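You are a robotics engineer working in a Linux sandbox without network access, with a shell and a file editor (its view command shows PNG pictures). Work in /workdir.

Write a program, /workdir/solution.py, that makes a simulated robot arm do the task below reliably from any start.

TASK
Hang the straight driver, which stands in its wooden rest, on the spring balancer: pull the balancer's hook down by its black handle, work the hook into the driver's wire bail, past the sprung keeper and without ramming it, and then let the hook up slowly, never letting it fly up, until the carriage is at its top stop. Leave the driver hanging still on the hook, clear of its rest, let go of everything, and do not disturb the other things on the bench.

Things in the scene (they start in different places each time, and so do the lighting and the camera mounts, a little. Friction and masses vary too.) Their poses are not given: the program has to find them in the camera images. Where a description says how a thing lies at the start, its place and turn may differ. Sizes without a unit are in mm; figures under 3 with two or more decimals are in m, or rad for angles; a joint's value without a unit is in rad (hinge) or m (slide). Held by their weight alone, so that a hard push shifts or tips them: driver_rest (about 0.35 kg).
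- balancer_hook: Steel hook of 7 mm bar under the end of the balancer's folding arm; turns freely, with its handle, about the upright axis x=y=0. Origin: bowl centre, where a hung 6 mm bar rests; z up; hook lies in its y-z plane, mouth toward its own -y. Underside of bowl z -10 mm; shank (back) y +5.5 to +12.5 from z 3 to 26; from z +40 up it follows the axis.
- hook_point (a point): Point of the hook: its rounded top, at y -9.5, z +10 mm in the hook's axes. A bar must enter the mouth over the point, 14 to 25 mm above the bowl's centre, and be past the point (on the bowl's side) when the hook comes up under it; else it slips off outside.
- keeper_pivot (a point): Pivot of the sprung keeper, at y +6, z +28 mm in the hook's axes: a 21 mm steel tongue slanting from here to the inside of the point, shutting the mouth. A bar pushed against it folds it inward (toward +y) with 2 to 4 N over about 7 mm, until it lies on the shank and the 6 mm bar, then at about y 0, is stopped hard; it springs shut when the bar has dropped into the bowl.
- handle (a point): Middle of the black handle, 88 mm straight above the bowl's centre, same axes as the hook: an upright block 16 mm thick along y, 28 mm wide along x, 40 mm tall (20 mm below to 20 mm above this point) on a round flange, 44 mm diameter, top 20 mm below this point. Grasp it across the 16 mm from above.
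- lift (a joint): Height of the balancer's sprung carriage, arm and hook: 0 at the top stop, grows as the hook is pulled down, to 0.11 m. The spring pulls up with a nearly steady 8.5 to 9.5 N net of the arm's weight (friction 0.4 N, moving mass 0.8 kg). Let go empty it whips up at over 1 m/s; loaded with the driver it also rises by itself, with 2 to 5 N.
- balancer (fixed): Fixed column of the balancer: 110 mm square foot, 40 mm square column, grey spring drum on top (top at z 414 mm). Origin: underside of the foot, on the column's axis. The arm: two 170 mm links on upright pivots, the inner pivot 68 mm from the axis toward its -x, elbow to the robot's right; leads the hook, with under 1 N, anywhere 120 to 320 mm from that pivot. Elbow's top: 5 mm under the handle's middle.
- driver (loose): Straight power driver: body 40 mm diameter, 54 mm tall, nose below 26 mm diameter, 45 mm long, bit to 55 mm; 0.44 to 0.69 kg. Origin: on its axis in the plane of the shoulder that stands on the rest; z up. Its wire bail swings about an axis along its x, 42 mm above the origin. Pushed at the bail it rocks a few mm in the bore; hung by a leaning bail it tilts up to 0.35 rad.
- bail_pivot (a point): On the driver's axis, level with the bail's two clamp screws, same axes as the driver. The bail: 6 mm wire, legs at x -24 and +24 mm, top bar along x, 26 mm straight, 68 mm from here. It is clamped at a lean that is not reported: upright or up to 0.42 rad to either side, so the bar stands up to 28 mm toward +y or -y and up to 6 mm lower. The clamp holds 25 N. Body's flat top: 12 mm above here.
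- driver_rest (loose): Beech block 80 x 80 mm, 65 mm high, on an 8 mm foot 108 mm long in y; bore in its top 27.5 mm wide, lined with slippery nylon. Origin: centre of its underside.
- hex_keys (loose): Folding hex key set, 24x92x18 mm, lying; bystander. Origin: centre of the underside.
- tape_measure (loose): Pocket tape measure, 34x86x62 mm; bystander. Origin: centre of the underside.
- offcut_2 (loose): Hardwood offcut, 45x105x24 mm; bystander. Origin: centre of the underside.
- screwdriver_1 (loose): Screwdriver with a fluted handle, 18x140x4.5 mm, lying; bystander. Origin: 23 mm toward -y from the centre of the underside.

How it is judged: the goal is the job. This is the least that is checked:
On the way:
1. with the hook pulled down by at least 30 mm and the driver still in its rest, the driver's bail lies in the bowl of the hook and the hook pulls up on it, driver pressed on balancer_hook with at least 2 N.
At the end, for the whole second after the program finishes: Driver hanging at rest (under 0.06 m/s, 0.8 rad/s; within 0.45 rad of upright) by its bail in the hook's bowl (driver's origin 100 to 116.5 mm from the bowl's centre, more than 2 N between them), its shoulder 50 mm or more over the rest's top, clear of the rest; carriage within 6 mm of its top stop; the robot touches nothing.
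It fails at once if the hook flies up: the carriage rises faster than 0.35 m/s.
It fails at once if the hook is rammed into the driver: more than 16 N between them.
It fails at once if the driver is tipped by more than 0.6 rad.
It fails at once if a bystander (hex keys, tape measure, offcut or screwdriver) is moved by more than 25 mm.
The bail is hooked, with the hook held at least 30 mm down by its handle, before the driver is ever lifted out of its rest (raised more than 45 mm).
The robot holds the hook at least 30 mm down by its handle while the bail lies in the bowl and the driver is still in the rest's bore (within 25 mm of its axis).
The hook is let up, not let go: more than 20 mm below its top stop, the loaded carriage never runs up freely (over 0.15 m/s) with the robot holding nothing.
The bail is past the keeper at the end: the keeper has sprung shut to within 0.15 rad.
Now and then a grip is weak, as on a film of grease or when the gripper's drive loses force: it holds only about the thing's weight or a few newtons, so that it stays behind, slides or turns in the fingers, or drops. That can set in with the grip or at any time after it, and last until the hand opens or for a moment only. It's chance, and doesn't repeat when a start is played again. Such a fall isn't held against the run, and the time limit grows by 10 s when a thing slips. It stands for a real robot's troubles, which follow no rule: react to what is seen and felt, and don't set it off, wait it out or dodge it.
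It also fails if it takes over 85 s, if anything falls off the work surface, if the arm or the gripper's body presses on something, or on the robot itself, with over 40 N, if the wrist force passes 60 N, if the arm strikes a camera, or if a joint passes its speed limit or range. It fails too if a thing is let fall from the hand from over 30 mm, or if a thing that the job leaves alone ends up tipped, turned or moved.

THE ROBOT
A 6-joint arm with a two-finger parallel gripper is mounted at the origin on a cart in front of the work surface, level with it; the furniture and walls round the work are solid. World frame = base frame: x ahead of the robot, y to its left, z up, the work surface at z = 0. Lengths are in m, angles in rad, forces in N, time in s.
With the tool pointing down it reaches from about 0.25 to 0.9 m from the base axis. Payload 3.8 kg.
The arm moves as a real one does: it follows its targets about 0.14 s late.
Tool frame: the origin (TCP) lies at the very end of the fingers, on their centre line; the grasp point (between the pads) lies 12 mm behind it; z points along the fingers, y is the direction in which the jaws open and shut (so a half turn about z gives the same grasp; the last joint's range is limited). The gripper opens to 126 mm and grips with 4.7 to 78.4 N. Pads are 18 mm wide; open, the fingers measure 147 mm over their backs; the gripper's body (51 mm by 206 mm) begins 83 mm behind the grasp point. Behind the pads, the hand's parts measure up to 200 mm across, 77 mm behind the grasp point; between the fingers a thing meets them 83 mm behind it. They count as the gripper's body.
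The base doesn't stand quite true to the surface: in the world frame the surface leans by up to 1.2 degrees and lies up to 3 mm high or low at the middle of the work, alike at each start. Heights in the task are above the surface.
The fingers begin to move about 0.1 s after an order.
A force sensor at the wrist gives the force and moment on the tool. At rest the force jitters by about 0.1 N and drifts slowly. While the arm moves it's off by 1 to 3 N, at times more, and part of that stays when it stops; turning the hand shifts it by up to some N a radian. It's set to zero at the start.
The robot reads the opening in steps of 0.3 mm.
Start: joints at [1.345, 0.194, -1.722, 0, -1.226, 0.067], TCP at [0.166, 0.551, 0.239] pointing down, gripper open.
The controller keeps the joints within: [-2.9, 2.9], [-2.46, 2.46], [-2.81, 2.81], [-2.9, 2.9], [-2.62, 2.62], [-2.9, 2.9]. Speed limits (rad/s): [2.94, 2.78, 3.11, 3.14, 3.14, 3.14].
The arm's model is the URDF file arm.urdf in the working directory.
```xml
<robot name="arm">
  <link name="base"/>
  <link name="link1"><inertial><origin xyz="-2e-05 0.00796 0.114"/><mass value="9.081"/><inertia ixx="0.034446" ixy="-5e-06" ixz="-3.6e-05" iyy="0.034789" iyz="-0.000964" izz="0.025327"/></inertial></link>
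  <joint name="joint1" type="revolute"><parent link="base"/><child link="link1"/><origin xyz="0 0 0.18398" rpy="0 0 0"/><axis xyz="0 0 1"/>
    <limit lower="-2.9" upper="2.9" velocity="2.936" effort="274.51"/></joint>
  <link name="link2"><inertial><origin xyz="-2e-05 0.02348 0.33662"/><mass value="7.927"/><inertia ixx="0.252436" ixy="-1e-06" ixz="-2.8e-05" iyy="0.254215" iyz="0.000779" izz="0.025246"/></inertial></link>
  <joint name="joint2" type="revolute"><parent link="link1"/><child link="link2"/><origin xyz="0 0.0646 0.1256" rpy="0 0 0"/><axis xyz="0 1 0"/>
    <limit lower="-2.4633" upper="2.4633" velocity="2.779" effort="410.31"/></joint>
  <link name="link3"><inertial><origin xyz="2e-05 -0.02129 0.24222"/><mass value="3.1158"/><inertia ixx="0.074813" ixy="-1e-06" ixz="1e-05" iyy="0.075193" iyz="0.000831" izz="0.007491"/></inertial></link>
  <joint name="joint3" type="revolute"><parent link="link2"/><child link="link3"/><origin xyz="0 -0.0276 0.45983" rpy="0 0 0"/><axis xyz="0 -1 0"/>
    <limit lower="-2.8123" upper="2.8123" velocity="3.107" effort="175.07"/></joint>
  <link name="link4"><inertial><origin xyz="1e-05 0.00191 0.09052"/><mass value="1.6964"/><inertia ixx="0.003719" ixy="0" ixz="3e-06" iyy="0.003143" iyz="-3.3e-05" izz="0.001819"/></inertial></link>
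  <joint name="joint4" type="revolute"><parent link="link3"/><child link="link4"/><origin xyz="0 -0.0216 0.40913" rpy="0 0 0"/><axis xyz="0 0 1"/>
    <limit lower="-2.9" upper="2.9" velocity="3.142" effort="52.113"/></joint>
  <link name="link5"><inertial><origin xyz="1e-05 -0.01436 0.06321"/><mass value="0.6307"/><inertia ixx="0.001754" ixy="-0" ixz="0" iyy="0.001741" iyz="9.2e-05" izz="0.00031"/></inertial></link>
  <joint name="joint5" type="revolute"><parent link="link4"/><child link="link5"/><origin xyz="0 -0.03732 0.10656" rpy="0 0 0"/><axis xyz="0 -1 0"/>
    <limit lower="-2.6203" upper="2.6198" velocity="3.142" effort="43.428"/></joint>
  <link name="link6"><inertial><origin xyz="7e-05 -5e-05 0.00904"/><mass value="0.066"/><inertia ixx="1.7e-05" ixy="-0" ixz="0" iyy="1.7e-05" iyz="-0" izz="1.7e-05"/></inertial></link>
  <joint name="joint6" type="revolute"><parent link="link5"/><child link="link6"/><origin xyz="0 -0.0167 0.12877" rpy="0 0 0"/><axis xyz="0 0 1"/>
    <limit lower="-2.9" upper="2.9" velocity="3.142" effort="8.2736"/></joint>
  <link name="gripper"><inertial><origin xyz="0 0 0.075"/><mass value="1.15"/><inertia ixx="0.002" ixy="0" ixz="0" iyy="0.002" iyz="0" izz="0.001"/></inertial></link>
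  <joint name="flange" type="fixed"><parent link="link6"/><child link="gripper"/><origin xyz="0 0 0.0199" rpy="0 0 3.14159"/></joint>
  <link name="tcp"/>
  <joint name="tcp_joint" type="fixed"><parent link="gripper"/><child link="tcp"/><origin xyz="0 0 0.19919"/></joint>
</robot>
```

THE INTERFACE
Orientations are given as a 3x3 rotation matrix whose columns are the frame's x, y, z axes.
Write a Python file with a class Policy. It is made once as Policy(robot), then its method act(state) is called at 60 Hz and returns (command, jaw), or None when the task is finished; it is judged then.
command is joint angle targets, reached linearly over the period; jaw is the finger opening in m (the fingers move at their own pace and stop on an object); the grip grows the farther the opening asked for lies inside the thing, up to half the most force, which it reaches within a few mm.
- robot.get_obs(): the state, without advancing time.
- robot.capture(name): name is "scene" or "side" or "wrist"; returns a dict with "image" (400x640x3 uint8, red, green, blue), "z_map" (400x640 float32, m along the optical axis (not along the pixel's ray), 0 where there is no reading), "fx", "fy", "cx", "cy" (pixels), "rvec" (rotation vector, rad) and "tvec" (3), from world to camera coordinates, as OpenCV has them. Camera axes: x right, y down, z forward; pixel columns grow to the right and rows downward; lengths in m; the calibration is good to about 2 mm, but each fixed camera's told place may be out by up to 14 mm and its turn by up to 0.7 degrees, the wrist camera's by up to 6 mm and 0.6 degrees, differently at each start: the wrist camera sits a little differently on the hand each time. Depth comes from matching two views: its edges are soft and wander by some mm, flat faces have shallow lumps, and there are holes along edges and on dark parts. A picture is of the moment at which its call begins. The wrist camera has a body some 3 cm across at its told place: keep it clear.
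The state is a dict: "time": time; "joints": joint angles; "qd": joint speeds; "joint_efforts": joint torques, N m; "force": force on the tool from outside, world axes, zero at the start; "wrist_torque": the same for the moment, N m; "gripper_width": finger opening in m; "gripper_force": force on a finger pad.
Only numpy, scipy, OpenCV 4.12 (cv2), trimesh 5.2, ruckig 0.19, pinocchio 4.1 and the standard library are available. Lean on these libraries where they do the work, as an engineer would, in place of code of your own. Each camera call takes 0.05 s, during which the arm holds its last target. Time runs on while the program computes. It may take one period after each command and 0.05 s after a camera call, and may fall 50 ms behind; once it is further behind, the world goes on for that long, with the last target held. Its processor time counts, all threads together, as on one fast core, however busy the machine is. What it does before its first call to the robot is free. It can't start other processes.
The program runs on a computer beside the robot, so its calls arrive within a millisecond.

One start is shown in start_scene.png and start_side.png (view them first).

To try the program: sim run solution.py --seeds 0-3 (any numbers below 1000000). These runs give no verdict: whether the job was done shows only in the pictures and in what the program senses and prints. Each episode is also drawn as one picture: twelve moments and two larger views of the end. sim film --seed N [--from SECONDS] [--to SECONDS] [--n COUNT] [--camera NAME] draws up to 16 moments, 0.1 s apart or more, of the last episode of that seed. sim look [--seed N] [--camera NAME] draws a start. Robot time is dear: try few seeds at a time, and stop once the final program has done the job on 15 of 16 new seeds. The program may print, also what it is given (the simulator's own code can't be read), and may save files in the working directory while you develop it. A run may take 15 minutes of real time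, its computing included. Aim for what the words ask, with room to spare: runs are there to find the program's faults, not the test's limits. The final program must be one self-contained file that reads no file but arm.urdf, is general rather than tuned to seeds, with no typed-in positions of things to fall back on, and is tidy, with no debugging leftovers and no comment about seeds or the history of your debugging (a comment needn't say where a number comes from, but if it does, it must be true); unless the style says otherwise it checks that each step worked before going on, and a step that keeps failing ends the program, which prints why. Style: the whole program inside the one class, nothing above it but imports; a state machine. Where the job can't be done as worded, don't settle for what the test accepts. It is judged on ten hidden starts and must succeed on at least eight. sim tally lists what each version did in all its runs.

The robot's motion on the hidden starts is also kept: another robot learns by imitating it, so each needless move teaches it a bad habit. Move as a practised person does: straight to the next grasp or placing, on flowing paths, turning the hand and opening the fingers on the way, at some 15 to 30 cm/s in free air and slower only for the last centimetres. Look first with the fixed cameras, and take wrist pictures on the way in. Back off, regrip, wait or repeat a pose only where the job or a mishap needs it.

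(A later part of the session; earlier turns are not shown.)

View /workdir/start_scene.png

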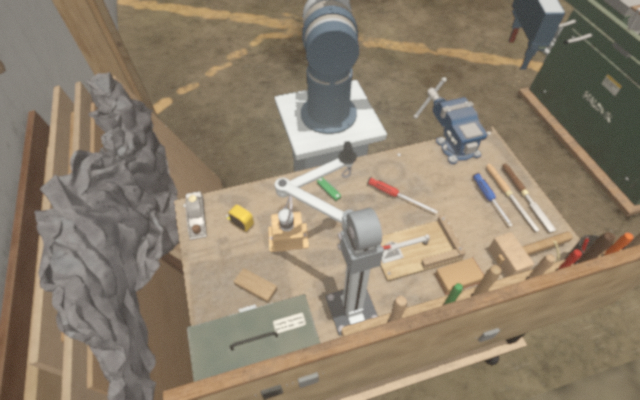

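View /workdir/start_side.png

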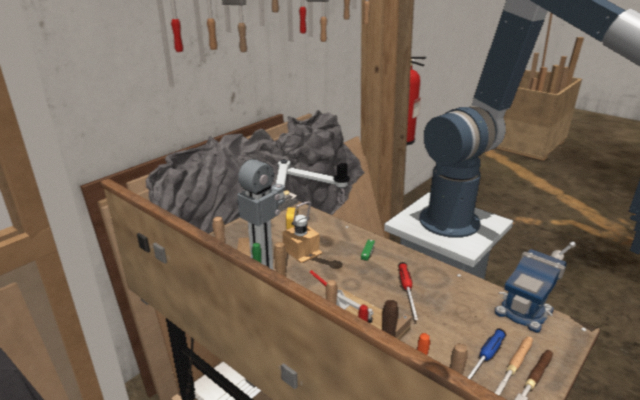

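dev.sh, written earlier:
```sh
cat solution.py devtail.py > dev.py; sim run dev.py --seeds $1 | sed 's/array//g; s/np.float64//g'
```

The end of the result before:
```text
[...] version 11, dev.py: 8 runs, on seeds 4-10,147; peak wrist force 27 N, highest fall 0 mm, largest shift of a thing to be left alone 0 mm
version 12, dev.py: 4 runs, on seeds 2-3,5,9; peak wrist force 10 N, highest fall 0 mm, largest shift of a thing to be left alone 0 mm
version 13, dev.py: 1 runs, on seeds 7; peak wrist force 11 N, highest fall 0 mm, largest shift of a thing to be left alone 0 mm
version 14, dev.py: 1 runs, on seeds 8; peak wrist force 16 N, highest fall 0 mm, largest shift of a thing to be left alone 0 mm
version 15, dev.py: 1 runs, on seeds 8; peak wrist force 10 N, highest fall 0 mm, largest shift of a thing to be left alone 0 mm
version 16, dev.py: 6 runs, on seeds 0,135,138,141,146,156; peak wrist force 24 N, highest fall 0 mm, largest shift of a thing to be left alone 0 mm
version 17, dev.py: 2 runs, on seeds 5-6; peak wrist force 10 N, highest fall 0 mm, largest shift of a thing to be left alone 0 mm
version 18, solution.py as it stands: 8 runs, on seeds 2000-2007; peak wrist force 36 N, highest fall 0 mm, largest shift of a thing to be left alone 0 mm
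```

```bash
cd /workdir && sed -i 's/VERB=0/VERB=1/' devtail.py && bash dev.sh 2000,2003,2004
```

```text
seed 2000: ran (12.23 s)
  peaks (forces smoothed over 0.04 s; joint_speed as a share of its limit): {'wrist_N': 11.38, 'joint_speed': 0.4}
  printed:
       handle [ 0.4578 -0.1436  0.2865 -0.2608] [ 0.532  -0.1731  0.0598] [-0.485   0.1203] 0.027
       handle [ 0.453  -0.1392  0.2966  0.1194] [ 0.5317 -0.173   0.0595] [-0.4857  0.1222] 0.034
       shank 149 0.0105 yaw 0.09
       handle [ 0.4532 -0.1387  0.2964  0.0901] [ 0.5317 -0.1729  0.0594] [-0.4827  0.1203] 0.033
    3.73 grasp F [ 0.1623  0.5297 -0.3171] w 0.0399 slide 0.0000 short -0.068 pitch 0.12
       bail [ 0.5326 -0.173   0.0593] [-0.476   0.1166] grip [-0.0006  0.      0.0001]
    5.82 hook_in F [1.039  1.1858 9.5966] w 0.0161 slide 0.0000 
    Done: the driver hangs still, its shoulder 60 mm over the rest
    10.78 end F [ 0.0658 -0.1744 -0.0794] w 0.0399 slide 0.0000 
    gripforce [39.2109 39.4837 39.6388 39.9285]
    tag 412
seed 2003: ran (11.23 s)
  peaks (forces smoothed over 0.04 s; joint_speed as a share of its limit): {'wrist_N': 8.59, 'joint_speed': 0.41}
  printed:
       handle [ 0.4592 -0.1752  0.2704  0.2005] [ 0.4002 -0.307   0.0539] [-0.4167  0.3651] 0.033
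       handle [ 0.4592 -0.1752  0.2704  0.2005] [ 0.3999 -0.3064  0.0544] [-0.4287  0.3607] 0.04
       handle [ 0.4592 -0.1752  0.2704  0.2005] [ 0.4001 -0.3063  0.0547] [-0.4242  0.3576] 0.021
    3.88 grasp F [ 0.0514 -0.1699  8.8351] w 0.0399 slide 0.0000 short -0.085 pitch 0.00
    Trying again: the fingers did not close on the handle
       handle [ 0.4592 -0.1752  0.2704  0.2005] [ 0.4001 -0.3063  0.0547] [-0.4242  0.3576] 0.014
    Trying again: the wrist camera did not find the handle
       handle [ 0.4592 -0.1752  0.2704  0.2005] [ 0.4    -0.3064  0.0552] [-0.422   0.3603] 0.019
    Trying again: the wrist camera did not find the handle
       handle [ 0.4592 -0.1752  0.2704  0.2005] [ 0.4002 -0.3064  0.0554] [-0.418  0.36 ] 0.027
    Giving up: the wrist camera did not find the handle
    9.83 end F [0.2439 0.4485 0.1847] w 0.0399 slide 0.0000 
    gripforce [0. 0. 0. 0.]
    tag 3281
seed 2004: ran (12.08 s)
  peaks (forces smoothed over 0.04 s; joint_speed as a share of its limit): {'wrist_N': 9.38, 'joint_speed': 0.41}
  printed:
       handle [ 0.4911 -0.127   0.2613  0.208 ] [ 0.4633 -0.294   0.0529] None 0.017
       handle [ 0.4911 -0.127   0.2613  0.208 ] [ 0.4651 -0.2969  0.0532] [ 0.1638 -0.3685] 0.036
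       handle [ 0.4911 -0.127   0.2613  0.208 ] [ 0.4647 -0.2973  0.0535] [ 0.1685 -0.3637] 0.037
    3.77 grasp F [-1.1822  0.2207  7.8713] w 0.0399 slide 0.0000 short -0.108 pitch 0.00
    Trying again: the fingers did not close on the handle
       handle [ 0.4911 -0.127   0.2613  0.208 ] [ 0.4647 -0.2977  0.0533] [ 0.1645 -0.3595] 0.034
    Trying again: the wrist camera did not find the handle
       handle [ 0.4911 -0.127   0.2613  0.208 ] [ 0.4641 -0.2975  0.0538] [ 0.1802 -0.3614] 0.018
    Trying again: the wrist camera did not find the handle
       handle [ 0.4911 -0.127   0.2613  0.208 ] [ 0.4646 -0.2976  0.0537] [ 0.1589 -0.3674] 0.045
    Giving up: the wrist camera did not find the handle
    10.68 end F [ 0.0616 -0.4722 -0.1736] w 0.0399 slide 0.0000 
    gripforce [0. 0. 0. 0.]
    tag 1414
seed 2000 drawn, picture: /workdir/pics/film_80_2000.png
seed 2003 drawn, picture: /workdir/pics/film_80_2003.png
seed 2004 drawn, picture: /workdir/pics/film_80_2004.png
3 run
```

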